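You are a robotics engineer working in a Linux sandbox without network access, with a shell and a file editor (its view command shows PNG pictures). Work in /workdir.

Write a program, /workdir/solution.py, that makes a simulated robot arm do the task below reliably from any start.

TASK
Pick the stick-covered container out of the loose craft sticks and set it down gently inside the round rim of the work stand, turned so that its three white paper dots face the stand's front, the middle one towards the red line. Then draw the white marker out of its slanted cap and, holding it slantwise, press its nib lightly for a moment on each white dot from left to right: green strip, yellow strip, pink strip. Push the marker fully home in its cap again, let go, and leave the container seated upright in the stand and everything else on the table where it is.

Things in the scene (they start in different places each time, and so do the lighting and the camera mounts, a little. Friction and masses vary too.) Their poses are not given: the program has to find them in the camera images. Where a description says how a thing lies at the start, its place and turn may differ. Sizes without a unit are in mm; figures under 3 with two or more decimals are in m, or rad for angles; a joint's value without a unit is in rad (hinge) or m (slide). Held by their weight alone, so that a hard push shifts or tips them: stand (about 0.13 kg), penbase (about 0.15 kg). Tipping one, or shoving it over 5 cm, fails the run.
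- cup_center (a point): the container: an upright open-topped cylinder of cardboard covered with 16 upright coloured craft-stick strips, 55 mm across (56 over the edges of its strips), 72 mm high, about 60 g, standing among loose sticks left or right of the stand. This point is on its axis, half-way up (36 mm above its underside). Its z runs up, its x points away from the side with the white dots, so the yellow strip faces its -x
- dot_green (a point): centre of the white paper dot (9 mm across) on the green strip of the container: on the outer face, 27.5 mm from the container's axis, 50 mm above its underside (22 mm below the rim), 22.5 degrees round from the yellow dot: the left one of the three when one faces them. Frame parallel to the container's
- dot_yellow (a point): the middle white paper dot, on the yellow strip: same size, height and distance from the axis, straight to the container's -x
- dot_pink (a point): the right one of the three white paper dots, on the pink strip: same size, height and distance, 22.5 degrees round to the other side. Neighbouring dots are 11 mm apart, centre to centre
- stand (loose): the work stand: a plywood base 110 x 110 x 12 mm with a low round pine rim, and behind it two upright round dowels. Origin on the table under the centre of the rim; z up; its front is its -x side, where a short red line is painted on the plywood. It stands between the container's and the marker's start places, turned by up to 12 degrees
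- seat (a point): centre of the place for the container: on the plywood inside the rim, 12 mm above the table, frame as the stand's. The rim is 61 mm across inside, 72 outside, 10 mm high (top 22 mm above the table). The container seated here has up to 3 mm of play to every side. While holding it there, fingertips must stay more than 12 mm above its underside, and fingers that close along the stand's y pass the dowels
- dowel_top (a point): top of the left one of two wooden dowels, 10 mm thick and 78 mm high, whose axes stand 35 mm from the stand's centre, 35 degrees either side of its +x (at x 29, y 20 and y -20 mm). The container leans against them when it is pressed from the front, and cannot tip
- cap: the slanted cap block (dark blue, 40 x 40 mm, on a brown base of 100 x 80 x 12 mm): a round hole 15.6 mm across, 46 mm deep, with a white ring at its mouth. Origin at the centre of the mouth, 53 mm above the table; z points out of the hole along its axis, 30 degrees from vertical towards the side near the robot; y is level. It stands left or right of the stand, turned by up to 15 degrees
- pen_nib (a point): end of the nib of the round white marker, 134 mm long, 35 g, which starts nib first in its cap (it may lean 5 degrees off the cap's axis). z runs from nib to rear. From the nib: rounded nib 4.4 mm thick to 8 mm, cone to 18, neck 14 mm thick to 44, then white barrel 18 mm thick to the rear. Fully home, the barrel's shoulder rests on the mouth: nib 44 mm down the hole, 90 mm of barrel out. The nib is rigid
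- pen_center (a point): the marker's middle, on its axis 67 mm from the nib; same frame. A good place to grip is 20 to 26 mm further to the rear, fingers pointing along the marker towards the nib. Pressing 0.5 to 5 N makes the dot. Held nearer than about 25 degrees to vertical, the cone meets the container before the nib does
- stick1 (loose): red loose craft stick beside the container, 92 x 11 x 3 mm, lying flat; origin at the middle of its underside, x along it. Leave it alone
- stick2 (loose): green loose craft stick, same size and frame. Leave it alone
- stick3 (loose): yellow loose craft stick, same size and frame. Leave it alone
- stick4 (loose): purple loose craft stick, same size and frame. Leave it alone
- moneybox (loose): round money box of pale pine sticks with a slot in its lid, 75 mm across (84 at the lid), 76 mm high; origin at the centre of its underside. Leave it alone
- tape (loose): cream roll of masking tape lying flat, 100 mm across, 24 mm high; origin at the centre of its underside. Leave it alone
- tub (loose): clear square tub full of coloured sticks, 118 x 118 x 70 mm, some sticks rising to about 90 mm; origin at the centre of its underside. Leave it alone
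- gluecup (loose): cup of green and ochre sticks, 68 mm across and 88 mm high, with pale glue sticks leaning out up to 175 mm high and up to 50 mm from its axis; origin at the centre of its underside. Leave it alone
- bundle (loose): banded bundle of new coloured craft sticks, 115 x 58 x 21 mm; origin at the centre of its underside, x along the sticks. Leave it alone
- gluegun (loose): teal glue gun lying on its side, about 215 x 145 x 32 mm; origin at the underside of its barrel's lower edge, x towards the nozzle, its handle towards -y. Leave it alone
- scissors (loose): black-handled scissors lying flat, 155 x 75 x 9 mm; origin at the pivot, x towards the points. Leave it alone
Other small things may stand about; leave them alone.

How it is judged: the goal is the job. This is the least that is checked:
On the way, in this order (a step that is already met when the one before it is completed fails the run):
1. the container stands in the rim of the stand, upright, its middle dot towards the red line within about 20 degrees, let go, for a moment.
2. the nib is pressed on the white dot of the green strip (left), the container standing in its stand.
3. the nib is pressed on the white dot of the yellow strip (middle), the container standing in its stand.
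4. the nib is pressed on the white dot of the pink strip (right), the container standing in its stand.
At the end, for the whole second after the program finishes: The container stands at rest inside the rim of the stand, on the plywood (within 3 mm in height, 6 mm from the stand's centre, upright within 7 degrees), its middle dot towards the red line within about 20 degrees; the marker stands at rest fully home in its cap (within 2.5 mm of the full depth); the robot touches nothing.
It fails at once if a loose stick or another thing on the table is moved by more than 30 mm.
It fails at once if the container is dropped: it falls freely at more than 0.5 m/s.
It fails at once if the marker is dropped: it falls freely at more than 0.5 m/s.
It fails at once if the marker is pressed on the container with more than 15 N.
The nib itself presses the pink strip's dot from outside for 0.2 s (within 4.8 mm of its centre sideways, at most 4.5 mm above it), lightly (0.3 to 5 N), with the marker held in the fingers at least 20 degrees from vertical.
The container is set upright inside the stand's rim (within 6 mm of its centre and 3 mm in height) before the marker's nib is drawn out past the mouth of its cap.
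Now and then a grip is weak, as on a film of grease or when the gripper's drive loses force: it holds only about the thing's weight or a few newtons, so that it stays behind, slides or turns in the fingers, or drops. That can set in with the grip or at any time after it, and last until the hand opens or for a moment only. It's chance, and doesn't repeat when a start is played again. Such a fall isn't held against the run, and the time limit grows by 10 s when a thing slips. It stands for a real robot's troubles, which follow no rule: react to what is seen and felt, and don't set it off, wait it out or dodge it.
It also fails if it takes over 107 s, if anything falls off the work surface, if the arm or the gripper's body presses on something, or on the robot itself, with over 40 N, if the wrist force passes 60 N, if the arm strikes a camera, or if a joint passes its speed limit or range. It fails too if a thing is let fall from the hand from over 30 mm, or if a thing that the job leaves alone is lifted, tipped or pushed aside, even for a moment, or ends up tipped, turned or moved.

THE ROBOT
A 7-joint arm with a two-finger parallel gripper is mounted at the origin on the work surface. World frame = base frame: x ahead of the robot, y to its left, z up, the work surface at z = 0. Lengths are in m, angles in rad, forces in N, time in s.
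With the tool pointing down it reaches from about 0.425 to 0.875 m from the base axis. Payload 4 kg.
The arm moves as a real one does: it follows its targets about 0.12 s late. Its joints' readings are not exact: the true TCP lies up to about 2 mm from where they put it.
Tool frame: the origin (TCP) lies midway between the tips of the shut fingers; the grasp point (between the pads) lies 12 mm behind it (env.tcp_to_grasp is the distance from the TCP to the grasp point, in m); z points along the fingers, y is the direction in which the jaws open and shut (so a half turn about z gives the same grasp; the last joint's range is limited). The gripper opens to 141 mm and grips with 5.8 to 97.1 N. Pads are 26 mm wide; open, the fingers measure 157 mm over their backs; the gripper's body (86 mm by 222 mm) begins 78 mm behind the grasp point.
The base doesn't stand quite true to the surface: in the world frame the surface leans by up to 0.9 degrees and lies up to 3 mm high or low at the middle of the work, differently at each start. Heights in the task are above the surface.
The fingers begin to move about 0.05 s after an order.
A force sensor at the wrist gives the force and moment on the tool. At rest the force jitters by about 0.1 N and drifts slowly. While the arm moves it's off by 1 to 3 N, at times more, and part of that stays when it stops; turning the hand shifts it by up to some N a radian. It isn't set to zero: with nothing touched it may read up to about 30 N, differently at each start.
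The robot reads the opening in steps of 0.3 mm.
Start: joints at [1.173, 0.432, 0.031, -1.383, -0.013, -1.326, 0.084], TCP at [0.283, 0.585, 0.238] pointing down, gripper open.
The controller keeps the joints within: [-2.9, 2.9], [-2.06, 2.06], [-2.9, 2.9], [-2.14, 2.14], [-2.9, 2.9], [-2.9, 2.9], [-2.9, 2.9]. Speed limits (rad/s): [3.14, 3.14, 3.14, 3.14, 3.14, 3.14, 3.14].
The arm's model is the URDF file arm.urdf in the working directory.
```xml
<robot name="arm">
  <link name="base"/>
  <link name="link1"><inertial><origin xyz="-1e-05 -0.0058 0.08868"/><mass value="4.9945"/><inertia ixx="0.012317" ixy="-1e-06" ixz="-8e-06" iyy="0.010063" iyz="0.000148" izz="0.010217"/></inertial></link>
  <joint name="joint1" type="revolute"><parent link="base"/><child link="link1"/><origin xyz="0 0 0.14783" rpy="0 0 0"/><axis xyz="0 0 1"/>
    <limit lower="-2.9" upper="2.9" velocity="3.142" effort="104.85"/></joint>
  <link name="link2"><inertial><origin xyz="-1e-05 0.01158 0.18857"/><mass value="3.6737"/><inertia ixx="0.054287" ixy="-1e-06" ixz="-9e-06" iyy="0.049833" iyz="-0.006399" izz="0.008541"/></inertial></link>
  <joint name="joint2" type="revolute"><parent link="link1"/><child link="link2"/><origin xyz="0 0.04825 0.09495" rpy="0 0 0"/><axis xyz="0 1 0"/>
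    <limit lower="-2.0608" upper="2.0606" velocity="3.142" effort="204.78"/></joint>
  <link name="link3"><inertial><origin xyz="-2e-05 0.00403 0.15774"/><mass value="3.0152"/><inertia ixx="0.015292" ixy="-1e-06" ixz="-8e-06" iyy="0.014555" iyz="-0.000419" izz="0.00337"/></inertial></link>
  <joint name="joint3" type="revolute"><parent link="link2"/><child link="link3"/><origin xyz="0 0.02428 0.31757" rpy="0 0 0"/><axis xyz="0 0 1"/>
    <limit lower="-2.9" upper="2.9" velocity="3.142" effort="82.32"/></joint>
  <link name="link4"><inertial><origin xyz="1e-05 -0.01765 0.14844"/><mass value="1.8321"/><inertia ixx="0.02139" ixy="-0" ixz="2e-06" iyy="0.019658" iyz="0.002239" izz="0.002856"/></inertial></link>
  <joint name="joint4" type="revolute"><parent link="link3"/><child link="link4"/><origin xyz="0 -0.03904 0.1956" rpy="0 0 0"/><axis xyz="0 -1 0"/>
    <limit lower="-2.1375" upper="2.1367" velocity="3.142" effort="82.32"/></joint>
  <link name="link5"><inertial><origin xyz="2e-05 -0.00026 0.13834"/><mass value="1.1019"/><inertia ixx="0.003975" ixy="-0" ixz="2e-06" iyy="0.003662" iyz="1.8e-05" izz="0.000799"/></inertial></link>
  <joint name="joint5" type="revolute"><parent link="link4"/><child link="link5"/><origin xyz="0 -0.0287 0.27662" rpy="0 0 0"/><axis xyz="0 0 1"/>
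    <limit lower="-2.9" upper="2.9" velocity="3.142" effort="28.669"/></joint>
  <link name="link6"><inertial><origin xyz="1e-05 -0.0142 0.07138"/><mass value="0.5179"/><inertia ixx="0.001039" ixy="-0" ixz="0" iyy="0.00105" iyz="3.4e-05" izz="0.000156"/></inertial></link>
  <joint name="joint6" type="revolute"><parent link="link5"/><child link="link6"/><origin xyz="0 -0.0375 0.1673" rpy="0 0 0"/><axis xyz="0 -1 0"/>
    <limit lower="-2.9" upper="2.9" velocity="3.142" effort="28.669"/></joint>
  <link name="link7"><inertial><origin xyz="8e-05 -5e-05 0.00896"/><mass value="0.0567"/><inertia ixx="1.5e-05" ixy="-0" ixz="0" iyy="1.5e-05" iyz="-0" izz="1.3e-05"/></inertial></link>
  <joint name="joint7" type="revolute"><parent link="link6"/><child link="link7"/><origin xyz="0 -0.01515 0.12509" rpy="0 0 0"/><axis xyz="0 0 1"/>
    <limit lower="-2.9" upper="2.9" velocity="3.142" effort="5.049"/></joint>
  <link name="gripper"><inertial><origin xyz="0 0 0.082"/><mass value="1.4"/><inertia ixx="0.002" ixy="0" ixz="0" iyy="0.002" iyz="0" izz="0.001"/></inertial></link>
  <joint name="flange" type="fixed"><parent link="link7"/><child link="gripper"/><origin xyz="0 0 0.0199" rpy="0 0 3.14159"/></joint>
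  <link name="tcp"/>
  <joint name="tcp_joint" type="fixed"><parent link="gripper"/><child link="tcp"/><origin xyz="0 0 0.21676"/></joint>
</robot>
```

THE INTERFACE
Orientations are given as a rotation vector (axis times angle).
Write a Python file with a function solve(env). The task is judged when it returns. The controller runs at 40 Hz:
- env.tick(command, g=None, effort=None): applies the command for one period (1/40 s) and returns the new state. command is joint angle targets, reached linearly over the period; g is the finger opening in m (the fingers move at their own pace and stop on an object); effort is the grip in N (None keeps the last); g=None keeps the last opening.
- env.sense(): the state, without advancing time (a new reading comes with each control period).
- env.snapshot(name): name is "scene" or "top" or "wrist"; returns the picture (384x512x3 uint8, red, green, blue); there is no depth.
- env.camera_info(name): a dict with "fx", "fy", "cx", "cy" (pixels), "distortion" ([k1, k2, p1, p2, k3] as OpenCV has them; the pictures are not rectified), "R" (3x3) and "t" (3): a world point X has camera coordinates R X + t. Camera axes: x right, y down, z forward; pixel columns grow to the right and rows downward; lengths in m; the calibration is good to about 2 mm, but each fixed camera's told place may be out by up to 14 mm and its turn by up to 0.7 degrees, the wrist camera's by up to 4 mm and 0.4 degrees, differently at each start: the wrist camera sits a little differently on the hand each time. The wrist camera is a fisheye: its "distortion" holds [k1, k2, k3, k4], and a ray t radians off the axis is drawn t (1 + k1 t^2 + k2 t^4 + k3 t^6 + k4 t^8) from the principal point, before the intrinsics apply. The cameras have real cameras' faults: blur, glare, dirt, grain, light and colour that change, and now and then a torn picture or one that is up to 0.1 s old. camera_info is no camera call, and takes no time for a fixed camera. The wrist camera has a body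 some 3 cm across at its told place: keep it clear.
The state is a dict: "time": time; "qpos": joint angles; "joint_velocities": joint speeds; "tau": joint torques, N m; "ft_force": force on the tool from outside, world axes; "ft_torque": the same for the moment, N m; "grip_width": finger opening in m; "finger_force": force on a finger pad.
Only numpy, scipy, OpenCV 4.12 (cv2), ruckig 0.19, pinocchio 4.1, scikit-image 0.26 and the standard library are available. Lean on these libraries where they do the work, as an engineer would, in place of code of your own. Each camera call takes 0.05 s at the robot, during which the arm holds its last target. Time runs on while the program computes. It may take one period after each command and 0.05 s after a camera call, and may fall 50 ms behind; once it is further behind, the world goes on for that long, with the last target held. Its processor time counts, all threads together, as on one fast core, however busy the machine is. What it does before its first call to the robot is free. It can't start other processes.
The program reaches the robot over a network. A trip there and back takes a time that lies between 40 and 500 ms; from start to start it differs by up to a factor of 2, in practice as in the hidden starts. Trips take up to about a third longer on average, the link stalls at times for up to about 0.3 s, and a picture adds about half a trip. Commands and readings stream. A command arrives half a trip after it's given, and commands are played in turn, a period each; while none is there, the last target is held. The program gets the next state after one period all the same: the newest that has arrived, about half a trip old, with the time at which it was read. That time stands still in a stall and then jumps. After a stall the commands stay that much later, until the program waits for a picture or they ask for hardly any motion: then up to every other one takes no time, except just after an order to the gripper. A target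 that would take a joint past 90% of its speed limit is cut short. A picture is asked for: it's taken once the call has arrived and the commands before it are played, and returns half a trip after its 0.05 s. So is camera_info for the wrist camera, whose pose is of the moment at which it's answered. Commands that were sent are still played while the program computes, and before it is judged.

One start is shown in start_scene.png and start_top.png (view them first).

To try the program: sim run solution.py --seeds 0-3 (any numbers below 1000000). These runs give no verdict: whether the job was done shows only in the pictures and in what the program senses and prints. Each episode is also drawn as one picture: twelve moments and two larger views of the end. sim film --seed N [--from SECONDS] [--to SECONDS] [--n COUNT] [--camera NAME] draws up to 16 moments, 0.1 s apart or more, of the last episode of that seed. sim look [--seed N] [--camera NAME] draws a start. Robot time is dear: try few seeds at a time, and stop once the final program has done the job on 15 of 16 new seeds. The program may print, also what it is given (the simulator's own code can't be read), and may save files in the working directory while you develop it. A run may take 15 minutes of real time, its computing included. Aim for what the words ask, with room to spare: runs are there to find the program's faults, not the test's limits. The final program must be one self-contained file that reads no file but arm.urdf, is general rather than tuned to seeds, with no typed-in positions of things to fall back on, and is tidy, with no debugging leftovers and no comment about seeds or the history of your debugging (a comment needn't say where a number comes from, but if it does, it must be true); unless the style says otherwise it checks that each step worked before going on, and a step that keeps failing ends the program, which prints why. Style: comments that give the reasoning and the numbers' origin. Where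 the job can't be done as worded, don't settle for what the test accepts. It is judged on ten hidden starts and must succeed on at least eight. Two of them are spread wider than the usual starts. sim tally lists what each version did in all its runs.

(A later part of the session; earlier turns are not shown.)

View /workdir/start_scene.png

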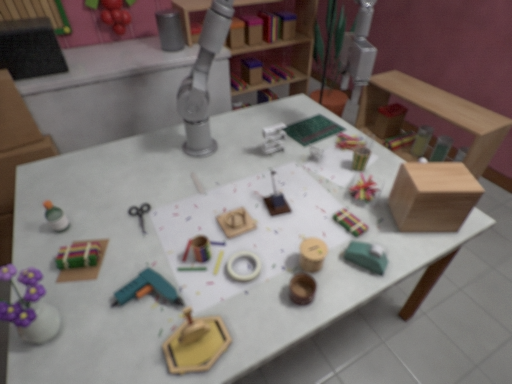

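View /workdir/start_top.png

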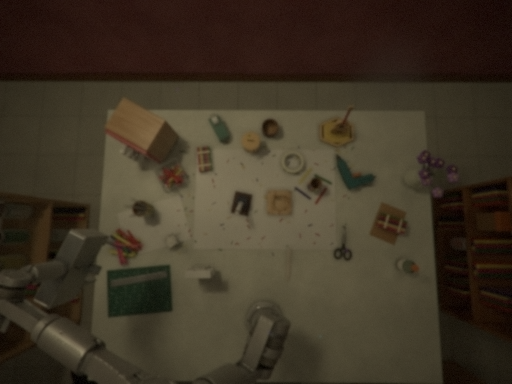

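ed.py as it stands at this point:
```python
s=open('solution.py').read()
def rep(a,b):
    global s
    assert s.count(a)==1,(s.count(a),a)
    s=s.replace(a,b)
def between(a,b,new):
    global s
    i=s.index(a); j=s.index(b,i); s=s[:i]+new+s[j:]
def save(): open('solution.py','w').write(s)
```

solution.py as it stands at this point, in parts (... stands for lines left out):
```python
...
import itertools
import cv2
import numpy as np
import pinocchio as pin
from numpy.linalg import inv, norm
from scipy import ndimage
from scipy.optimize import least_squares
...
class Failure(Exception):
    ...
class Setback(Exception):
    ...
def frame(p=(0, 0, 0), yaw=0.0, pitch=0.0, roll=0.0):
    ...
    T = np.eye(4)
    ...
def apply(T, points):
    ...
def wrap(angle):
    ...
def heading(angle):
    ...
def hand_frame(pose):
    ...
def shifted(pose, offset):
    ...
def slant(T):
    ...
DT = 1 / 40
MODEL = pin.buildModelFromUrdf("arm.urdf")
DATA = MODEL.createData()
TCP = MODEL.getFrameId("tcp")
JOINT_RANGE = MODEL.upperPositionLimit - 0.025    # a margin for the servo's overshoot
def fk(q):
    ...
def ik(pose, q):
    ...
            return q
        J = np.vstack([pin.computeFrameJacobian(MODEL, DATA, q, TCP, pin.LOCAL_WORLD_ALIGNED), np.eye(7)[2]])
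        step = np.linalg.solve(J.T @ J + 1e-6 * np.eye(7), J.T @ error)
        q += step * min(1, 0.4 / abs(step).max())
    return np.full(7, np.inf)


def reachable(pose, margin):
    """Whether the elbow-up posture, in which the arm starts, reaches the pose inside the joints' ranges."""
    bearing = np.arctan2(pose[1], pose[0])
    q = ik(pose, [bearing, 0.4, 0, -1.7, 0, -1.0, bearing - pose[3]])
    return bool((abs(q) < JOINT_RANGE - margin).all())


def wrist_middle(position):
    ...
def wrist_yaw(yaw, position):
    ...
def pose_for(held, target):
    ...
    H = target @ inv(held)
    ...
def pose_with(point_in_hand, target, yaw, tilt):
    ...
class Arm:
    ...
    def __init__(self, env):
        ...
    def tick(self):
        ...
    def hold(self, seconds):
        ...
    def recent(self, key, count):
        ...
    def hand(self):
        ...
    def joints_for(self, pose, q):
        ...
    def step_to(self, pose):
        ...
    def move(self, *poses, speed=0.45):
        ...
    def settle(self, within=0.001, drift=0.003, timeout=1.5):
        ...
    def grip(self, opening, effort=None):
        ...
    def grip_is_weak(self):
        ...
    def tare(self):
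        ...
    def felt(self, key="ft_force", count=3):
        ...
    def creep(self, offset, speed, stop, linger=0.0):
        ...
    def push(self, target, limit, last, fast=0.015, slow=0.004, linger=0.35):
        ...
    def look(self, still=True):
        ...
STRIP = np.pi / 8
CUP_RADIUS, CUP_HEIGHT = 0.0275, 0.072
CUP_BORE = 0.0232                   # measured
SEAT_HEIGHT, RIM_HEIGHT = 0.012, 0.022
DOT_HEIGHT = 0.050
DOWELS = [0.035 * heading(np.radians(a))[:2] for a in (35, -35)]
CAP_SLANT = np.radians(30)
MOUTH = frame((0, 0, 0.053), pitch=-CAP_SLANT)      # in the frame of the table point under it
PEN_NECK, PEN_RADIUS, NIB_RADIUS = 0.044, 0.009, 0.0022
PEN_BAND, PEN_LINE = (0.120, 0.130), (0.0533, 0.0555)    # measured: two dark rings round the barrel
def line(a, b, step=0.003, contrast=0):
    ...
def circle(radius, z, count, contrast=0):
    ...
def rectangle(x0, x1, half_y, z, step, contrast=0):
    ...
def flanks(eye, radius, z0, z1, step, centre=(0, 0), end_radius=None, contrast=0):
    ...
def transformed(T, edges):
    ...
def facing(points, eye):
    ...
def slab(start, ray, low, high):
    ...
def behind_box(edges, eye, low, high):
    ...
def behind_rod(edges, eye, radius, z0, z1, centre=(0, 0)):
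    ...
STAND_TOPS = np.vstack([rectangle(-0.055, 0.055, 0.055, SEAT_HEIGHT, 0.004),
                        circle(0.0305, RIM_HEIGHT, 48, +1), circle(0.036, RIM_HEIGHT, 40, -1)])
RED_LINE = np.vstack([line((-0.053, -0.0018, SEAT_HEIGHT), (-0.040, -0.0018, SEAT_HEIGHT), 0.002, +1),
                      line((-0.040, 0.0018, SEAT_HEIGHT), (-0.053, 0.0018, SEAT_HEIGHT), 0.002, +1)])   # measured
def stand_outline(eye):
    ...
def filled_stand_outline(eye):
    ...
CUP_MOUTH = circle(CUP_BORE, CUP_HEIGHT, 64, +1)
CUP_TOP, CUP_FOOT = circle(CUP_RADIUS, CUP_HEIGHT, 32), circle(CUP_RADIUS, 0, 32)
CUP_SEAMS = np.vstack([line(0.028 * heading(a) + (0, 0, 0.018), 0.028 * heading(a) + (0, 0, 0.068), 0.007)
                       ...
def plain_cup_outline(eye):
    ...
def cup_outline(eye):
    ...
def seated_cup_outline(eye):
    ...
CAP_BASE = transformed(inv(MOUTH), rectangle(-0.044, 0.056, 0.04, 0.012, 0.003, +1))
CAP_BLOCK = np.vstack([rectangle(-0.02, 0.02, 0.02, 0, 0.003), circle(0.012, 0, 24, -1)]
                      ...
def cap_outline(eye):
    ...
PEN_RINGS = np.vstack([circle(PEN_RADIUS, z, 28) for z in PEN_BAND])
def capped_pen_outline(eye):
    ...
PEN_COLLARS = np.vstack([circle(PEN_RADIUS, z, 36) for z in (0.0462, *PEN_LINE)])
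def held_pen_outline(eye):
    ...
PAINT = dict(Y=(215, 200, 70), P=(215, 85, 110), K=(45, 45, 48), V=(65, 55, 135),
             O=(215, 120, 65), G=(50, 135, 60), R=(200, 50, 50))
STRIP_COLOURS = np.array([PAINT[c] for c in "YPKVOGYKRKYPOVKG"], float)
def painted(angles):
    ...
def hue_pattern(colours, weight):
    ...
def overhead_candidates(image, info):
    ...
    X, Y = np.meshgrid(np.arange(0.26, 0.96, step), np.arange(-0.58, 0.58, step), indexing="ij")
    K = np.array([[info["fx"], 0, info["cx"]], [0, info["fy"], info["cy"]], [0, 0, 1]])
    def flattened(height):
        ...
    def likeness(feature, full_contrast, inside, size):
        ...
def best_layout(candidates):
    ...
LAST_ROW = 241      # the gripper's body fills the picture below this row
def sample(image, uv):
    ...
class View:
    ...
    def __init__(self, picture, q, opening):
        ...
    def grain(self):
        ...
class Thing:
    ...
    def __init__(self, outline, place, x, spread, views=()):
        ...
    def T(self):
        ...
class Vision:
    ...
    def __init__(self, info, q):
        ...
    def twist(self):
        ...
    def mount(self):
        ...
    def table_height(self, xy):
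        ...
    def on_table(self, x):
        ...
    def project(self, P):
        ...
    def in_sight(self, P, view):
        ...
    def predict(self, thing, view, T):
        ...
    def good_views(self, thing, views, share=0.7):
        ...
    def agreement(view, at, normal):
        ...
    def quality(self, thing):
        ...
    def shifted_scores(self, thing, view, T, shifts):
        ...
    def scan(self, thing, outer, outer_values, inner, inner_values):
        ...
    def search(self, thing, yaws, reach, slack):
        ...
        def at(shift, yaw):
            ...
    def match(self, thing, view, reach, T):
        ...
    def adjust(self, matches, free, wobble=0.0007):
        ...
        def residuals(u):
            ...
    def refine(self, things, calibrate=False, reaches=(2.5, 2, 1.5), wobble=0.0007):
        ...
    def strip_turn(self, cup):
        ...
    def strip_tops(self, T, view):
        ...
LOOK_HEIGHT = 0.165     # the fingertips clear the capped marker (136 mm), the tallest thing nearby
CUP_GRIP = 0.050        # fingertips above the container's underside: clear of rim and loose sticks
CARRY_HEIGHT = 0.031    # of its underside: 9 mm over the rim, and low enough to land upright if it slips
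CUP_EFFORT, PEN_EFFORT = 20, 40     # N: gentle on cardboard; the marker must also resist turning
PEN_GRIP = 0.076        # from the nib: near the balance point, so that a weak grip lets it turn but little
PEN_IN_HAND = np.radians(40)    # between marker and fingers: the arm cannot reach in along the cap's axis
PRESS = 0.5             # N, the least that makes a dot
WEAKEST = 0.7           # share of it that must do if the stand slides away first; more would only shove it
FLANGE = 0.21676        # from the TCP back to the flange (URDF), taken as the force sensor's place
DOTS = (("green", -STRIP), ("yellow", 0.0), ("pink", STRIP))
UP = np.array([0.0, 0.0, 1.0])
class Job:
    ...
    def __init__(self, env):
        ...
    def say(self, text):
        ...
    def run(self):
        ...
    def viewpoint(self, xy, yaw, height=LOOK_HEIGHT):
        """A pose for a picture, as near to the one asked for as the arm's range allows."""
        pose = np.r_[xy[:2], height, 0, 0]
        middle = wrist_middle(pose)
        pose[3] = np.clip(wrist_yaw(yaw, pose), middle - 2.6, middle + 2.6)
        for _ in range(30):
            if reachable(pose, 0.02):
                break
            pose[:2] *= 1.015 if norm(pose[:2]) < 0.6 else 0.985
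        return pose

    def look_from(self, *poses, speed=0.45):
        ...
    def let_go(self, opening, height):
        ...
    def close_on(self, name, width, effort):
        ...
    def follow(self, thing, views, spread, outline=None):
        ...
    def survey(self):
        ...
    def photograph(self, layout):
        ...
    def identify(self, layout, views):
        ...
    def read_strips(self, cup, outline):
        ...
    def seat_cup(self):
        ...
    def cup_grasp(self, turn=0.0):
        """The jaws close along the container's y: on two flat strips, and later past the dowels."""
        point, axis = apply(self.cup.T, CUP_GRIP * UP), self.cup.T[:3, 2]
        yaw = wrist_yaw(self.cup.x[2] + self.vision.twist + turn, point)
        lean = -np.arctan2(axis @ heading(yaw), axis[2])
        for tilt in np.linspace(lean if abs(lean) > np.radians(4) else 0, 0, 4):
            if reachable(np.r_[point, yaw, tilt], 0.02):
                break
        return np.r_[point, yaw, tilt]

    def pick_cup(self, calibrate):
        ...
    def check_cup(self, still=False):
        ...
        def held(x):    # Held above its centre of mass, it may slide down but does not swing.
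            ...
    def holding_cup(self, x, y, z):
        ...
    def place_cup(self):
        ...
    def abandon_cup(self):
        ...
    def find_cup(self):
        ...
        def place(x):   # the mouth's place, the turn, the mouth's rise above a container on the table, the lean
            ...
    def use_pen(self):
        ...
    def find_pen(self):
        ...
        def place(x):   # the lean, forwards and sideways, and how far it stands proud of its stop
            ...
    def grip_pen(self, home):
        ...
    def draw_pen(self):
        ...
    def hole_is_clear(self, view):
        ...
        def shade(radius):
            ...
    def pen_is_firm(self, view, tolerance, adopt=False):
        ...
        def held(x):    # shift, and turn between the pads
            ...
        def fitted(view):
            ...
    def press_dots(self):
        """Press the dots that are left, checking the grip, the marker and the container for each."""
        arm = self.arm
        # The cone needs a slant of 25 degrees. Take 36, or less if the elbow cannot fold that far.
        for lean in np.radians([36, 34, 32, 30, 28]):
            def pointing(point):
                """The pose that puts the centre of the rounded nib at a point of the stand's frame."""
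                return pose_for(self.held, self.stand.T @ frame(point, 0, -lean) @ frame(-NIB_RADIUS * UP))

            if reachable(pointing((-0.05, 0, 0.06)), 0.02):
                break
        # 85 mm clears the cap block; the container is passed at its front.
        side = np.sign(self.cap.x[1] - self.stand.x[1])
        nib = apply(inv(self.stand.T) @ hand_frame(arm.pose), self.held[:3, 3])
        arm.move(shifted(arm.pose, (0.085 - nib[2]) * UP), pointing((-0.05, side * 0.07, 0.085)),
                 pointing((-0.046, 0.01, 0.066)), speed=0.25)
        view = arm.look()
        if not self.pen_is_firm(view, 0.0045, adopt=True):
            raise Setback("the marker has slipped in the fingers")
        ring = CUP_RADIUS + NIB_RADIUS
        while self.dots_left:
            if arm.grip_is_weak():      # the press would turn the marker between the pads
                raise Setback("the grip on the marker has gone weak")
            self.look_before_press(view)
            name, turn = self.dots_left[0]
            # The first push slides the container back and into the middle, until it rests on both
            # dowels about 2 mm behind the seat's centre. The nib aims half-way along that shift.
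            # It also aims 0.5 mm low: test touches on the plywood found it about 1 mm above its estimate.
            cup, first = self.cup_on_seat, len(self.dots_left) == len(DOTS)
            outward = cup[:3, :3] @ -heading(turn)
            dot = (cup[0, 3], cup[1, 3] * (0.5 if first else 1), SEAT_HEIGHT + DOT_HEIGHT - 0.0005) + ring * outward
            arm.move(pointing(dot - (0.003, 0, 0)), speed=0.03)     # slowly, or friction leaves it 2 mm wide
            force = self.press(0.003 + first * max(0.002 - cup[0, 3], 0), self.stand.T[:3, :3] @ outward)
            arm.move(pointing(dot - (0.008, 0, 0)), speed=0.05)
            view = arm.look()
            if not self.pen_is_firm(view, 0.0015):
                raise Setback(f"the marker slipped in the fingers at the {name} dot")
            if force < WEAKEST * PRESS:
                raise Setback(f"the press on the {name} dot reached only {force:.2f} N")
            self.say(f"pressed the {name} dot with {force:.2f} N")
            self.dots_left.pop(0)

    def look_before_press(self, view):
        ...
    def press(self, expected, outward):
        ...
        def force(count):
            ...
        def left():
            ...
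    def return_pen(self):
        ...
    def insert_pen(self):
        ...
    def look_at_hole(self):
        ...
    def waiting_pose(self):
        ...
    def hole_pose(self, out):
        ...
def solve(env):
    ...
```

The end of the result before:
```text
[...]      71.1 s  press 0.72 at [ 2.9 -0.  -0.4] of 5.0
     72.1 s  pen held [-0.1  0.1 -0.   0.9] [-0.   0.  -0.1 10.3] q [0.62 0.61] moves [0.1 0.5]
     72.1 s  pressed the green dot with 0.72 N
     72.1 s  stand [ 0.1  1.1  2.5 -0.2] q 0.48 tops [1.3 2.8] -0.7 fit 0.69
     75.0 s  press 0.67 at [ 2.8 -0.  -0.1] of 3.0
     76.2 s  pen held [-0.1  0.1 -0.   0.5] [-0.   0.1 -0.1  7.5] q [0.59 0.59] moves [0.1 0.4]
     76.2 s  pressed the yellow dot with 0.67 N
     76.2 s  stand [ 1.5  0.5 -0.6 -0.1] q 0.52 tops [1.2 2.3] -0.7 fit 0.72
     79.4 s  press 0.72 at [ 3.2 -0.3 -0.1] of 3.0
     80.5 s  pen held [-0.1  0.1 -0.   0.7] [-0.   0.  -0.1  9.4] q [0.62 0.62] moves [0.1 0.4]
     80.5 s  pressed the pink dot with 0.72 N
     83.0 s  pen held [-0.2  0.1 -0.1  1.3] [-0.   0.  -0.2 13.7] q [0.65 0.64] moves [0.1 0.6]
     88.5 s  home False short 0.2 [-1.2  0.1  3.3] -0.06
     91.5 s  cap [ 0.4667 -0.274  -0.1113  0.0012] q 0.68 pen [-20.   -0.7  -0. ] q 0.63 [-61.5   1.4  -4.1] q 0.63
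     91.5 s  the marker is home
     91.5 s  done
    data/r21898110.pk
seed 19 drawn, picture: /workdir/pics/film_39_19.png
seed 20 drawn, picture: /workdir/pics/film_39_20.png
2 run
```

```bash
cd /workdir && cat > e4.py <<'E'
from ed import *
import ed
rep("def reachable(pose, margin):","def reachable(pose):")
rep("reaches the pose inside the joints' ranges.","reaches the pose with some range to spare.")
rep("JOINT_RANGE - margin)","JOINT_RANGE - 0.02)")
rep("reachable(pose, 0.02)","reachable(pose)"); rep("tilt], 0.02)","tilt])"); rep("0.06)), 0.02)","0.06)))")
save()
E
python3 e4.py; cp solution.py master.py; grep -v '#DBG' master.py > solution.py; python3 -c "import solution"; python3 - <<'E'
import ast,re
src=open('/workdir/solution.py').read(); t=ast.parse(src)
names=[n.name for n in ast.walk(t) if isinstance(n,(ast.FunctionDef,ast.ClassDef))]+[x.id for n in ast.walk(t) if isinstance(n,ast.Assign) for tg in n.targets for x in ast.walk(tg) if isinstance(x,ast.Name)]
print([n for n in set(names) if len(re.findall(r'\b'+n+r'\b',src))<2])
for f in ast.walk(t):
    if isinstance(f,ast.FunctionDef):
        st={x.id for x in ast.walk(f) if isinstance(x,ast.Name) and isinstance(x.ctx,ast.Store)}|{a.arg for a in f.args.args}; ld={x.id for x in ast.walk(f) if isinstance(x,ast.Name) and isinstance(x.ctx,ast.Load)}
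        if st-ld-{'_','self'}: print(f.name,st-ld)
print([ (i+1) for i,l in enumerate(src.splitlines()) if len(l)>120], len(src.splitlines()))
E
sed -n '/^LOOK_HEIGHT/,/def survey/p' solution.py; sed -n '/def press_dots/,/def return_pen/p' solution.py
```

```bash
cd /workdir && sim run solution.py --seeds 100-103 2>&1 | tee -a final.log
```

```text
[]
[] 1371
LOOK_HEIGHT = 0.165     # the fingertips clear the capped marker (136 mm), the tallest thing nearby
CUP_GRIP = 0.050        # fingertips above the container's underside: clear of rim and loose sticks
CARRY_HEIGHT = 0.031    # of its underside: 9 mm over the rim, and low enough to land upright if it slips
CUP_EFFORT, PEN_EFFORT = 20, 40     # N: gentle on cardboard; the marker must also resist turning
PEN_GRIP = 0.076        # from the nib: near the balance point, so that a weak grip lets it turn but little
PEN_IN_HAND = np.radians(40)    # between marker and fingers: the arm cannot reach in along the cap's axis
PRESS = 0.5             # N, the least that makes a dot
WEAKEST = 0.7           # share of it that must do if the stand slides away first; more would only shove it
FLANGE = 0.21676        # from the TCP back to the flange (URDF), taken as the force sensor's place
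DOTS = (("green", -STRIP), ("yellow", 0.0), ("pink", STRIP))
UP = np.array([0.0, 0.0, 1.0])


class Job:
    """The steps of the task. Their thresholds on a fit's quality or correlation lie between what
    true and false fits scored in recorded pictures."""

    def __init__(self, env):
        self.env, self.arm = env, Arm(env)
        self.vision = Vision(env.camera_info("wrist"), self.arm.q)
        self.cap = self.stand = self.cup = self.pen = self.cup_on_seat = None
        self.held = None            # the frame, in the hand, of the thing it holds
        self.hole = self.drawn_from = None      # frames of the cap's mouth, and of the hand as it gripped the marker
        self.pen_in_sight = False
        self.depth_doubt = 0.0012   # how far a picture may misjudge the marker's depth in its cap
        self.dots_left = list(DOTS)

    def say(self, text):
        print(f"{self.arm.state['time']:5.1f} s  {text}")

    def run(self):
        self.survey()
        self.seat_cup()
        self.use_pen()
        self.say("done")

    def viewpoint(self, xy, yaw, height=LOOK_HEIGHT):
        """A pose for a picture, as near to the one asked for as the arm's range allows."""
        pose = np.r_[xy[:2], height, 0, 0]
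        middle = wrist_middle(pose)
        pose[3] = np.clip(wrist_yaw(yaw, pose), middle - 2.6, middle + 2.6)
        for _ in range(30):
            if reachable(pose):
                break
            pose[:2] *= 1.015 if norm(pose[:2]) < 0.6 else 0.985
        return pose

    def look_from(self, *poses, speed=0.45):
        self.arm.move(*poses, speed=speed)
        return self.arm.look()

    def let_go(self, opening, height):
        """Open the fingers and rise straight up."""
        self.arm.grip(opening)
        self.held = None
        self.arm.move(np.r_[self.arm.pose[:2], height, self.arm.pose[3:]], speed=0.25)

    def close_on(self, name, width, effort):
        """Grip a thing of the given width, anew if the fingers report too little force."""
        arm = self.arm
        arm.settle()
        for _ in range(3):
            opening = arm.grip(0.0, effort)
            if abs(opening - width) > 0.0035:
                raise Setback(f"the fingers closed to {opening * 1e3:.0f} mm, not on the {name}")
            arm.hold(0.2)
            if not arm.grip_is_weak():
                return
            self.say(f"the grip on the {name} is weak")
            arm.grip(width + 0.012)
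        raise Failure(f"the fingers cannot hold the {name} firmly")

    def follow(self, thing, views, spread, outline=None):
        """A fresh fit of a thing on the table that may have shifted by about spread since it
        was last seen. The old estimate stands if the new pictures show too little."""
        fresh = Thing(outline or thing.outline, thing.place, thing.x, [spread, spread, 10 * spread, 0.0005], views)
        self.vision.refine([fresh], reaches=(3, 2, 1.5))
        if self.vision.quality(fresh) < 0.35:
            further = Thing(fresh.outline, thing.place, thing.x, [0.01, 0.01, 0.1, 0.0005], views)
            self.vision.search(further, thing.x[2] + np.radians(np.arange(-12, 13, 4)), 0.03, 0.0)
            self.vision.refine([further])
            if self.vision.quality(further) > max(self.vision.quality(fresh) + 0.08, 0.2):
                return further
        return fresh if self.vision.quality(fresh) > 0.15 else thing

    # ------------------------------------------------------------ finding the things

    def survey(self):
    def press_dots(self):
        """Press the dots that are left, checking the grip, the marker and the container for each."""
        arm = self.arm
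        # The cone needs a slant of 25 degrees. Take 36, or less if the elbow cannot fold that far.
        for lean in np.radians([36, 34, 32, 30, 28]):
            def pointing(point):
                """The pose that puts the centre of the rounded nib at a point of the stand's frame."""
                return pose_for(self.held, self.stand.T @ frame(point, 0, -lean) @ frame(-NIB_RADIUS * UP))

            if reachable(pointing((-0.05, 0, 0.06))):
                break
        # 85 mm clears the cap block; the container is passed at its front.
        side = np.sign(self.cap.x[1] - self.stand.x[1])
        nib = apply(inv(self.stand.T) @ hand_frame(arm.pose), self.held[:3, 3])
        arm.move(shifted(arm.pose, (0.085 - nib[2]) * UP), pointing((-0.05, side * 0.07, 0.085)),
                 pointing((-0.046, 0.01, 0.066)), speed=0.25)
        view = arm.look()
        if not self.pen_is_firm(view, 0.0045, adopt=True):
            raise Setback("the marker has slipped in the fingers")
        ring = CUP_RADIUS + NIB_RADIUS
        while self.dots_left:
            if arm.grip_is_weak():      # the press would turn the marker between the pads
                raise Setback("the grip on the marker has gone weak")
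            self.look_before_press(view)
            name, turn = self.dots_left[0]
            # The first push slides the container back and into the middle, until it rests on both
            # dowels about 2 mm behind the seat's centre. The nib aims half-way along that shift.
            # It also aims 0.5 mm low: test touches on the plywood found it about 1 mm above its estimate.
            cup, first = self.cup_on_seat, len(self.dots_left) == len(DOTS)
            outward = cup[:3, :3] @ -heading(turn)
            dot = (cup[0, 3], cup[1, 3] * (0.5 if first else 1), SEAT_HEIGHT + DOT_HEIGHT - 0.0005) + ring * outward
            arm.move(pointing(dot - (0.003, 0, 0)), speed=0.03)     # slowly, or friction leaves it 2 mm wide
            force = self.press(0.003 + first * max(0.002 - cup[0, 3], 0), self.stand.T[:3, :3] @ outward)
            arm.move(pointing(dot - (0.008, 0, 0)), speed=0.05)
            view = arm.look()
            if not self.pen_is_firm(view, 0.0015):
                raise Setback(f"the marker slipped in the fingers at the {name} dot")
            if force < WEAKEST * PRESS:
                raise Setback(f"the press on the {name} dot reached only {force:.2f} N")
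            self.say(f"pressed the {name} dot with {force:.2f} N")
            self.dots_left.pop(0)

    def look_before_press(self, view):
        """The picture shows nib, container and stand together, so the arm's errors drop out."""
        self.stand = self.follow(self.stand, [view], 0.002)
        seat = self.stand.T @ frame(SEAT_HEIGHT * UP)
        found, fit = self.vision.strip_tops(seat, view)
        if fit > 0.55:
            self.cup_on_seat = found

    def press(self, expected, outward):
        """Push level along the stand's x; the dowels should be felt after the expected distance.
        Returns the force square to the dot that was kept up for 0.3 s. The stand slides at well
        under 1 N, so the force is taken from the wrist's moment: over the 26 cm from sensor to nib
        that resolves 0.03 N, where the force reading wanders by 0.2 N."""
        arm, forward = self.arm, self.stand.T[:3, 0]
        arm.tare()
        lever = hand_frame(arm.pose)[:3, :3] @ (self.held[:3, 3] + FLANGE * UP)

        def force(count):
            moment = arm.felt("ft_torque", count) - np.cross(lever, arm.felt(count=max(count, 6))[2] * UP)
            return np.array([moment[1], -moment[0], 0]) / lever[2] @ outward

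        def left():
            return expected + 0.002 - (arm.pose - start)[:3] @ forward

        # Once it touches, the nib also bears down a little. Its friction then weighs the stand
        # down and keeps the container from rocking back.
        start, bearing = arm.pose, forward - 0.4 * UP
        arm.creep((expected + 0.0015) * forward, 0.003, lambda: force(3) > 0.15)
        # Rows: the force to stop at (the lag adds another millimetre), and the force that will do.
        # The last try is for a force that has collapsed, as when the container jerks away from the nib.
        for stop, enough in PRESS * np.array([(0.9, 1), (1.1, WEAKEST), (1.1, WEAKEST)]):
            arm.creep(max(left(), 0.0007) * bearing, 0.003, lambda: force(3) > stop)
            arm.hold(0.6)
            kept = min(force(6), 2 * force(12) - force(6))      # the last two 0.15 s stretches
            if kept >= enough or left() <= 0 and stop > PRESS:
                break
        return kept

    def return_pen(self):
```

```text
seed 100: ran (78.63 s, 2.0 s of it while the program computed)
  peaks (forces smoothed over 0.04 s; joint_speed as a share of its limit): {'wrist_N': 6.47, 'joint_speed': 0.71}
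  printed:
     15.4 s  found cap at [ 0.616 -0.295] turned -6 deg, stand at [ 0.652 -0.03 ] turned -10 deg, cup at [0.564 0.256] turned 41 deg
     34.4 s  container [-0.4  1.7  0.6] mm from the seat, turned 0 deg, leaning 0 deg
     53.4 s  pressed the green dot with 0.52 N
     59.4 s  pressed the yellow dot with 0.37 N
     65.0 s  pressed the pink dot with 0.39 N
     77.2 s  the marker is home
     77.2 s  done
seed 101: ran (70.99 s, 2.02 s of it while the program computed)
  peaks (forces smoothed over 0.04 s; joint_speed as a share of its limit): {'wrist_N': 6.86, 'joint_speed': 0.71}
  printed:
     12.1 s  found cap at [0.538 0.231] turned 5 deg, stand at [0.583 0.093] turned 2 deg, cup at [ 0.549 -0.214] turned -18 deg
     31.0 s  container [0.2 1.7 0.1] mm from the seat, turned 0 deg, leaning 0 deg
     47.4 s  pressed the green dot with 0.37 N
     52.9 s  pressed the yellow dot with 0.49 N
     57.8 s  pressed the pink dot with 0.50 N
     69.5 s  the marker is home
     69.5 s  done
seed 102: ran (70.57 s, 2.33 s of it while the program computed)
  peaks (forces smoothed over 0.04 s; joint_speed as a share of its limit): {'wrist_N': 7.62, 'joint_speed': 0.72}
  printed:
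     13.6 s  found cap at [0.589 0.186] turned -4 deg, stand at [0.581 0.017] turned -5 deg, cup at [ 0.582 -0.163] turned 8 deg
     32.1 s  container [-0.7  1.2  0.5] mm from the seat, turned 0 deg, leaning 1 deg
     48.3 s  pressed the green dot with 0.58 N
     53.0 s  pressed the yellow dot with 0.54 N
     57.8 s  pressed the pink dot with 0.55 N
     69.1 s  the marker is home
     69.1 s  done
seed 103: ran (75.83 s, 2.12 s of it while the program computed)
  peaks (forces smoothed over 0.04 s; joint_speed as a share of its limit): {'wrist_N': 7.93, 'joint_speed': 0.73}
  printed:
     12.1 s  found cap at [0.5   0.204] turned -7 deg, stand at [0.617 0.045] turned 6 deg, cup at [ 0.619 -0.231] turned 149 deg
     36.4 s  container [-0.3  0.2 -0.2] mm from the seat, turned 1 deg, leaning 1 deg
     51.9 s  pressed the green dot with 0.52 N
     56.6 s  pressed the yellow dot with 0.59 N
     61.7 s  pressed the pink dot with 0.54 N
     74.4 s  the marker is home
     74.4 s  done
seed 100 drawn, picture: /workdir/pics/film_43_100.png
seed 101 drawn, picture: /workdir/pics/film_43_101.png
seed 102 drawn, picture: /workdir/pics/film_43_102.png
seed 103 drawn, picture: /workdir/pics/film_43_103.png
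4 run
```

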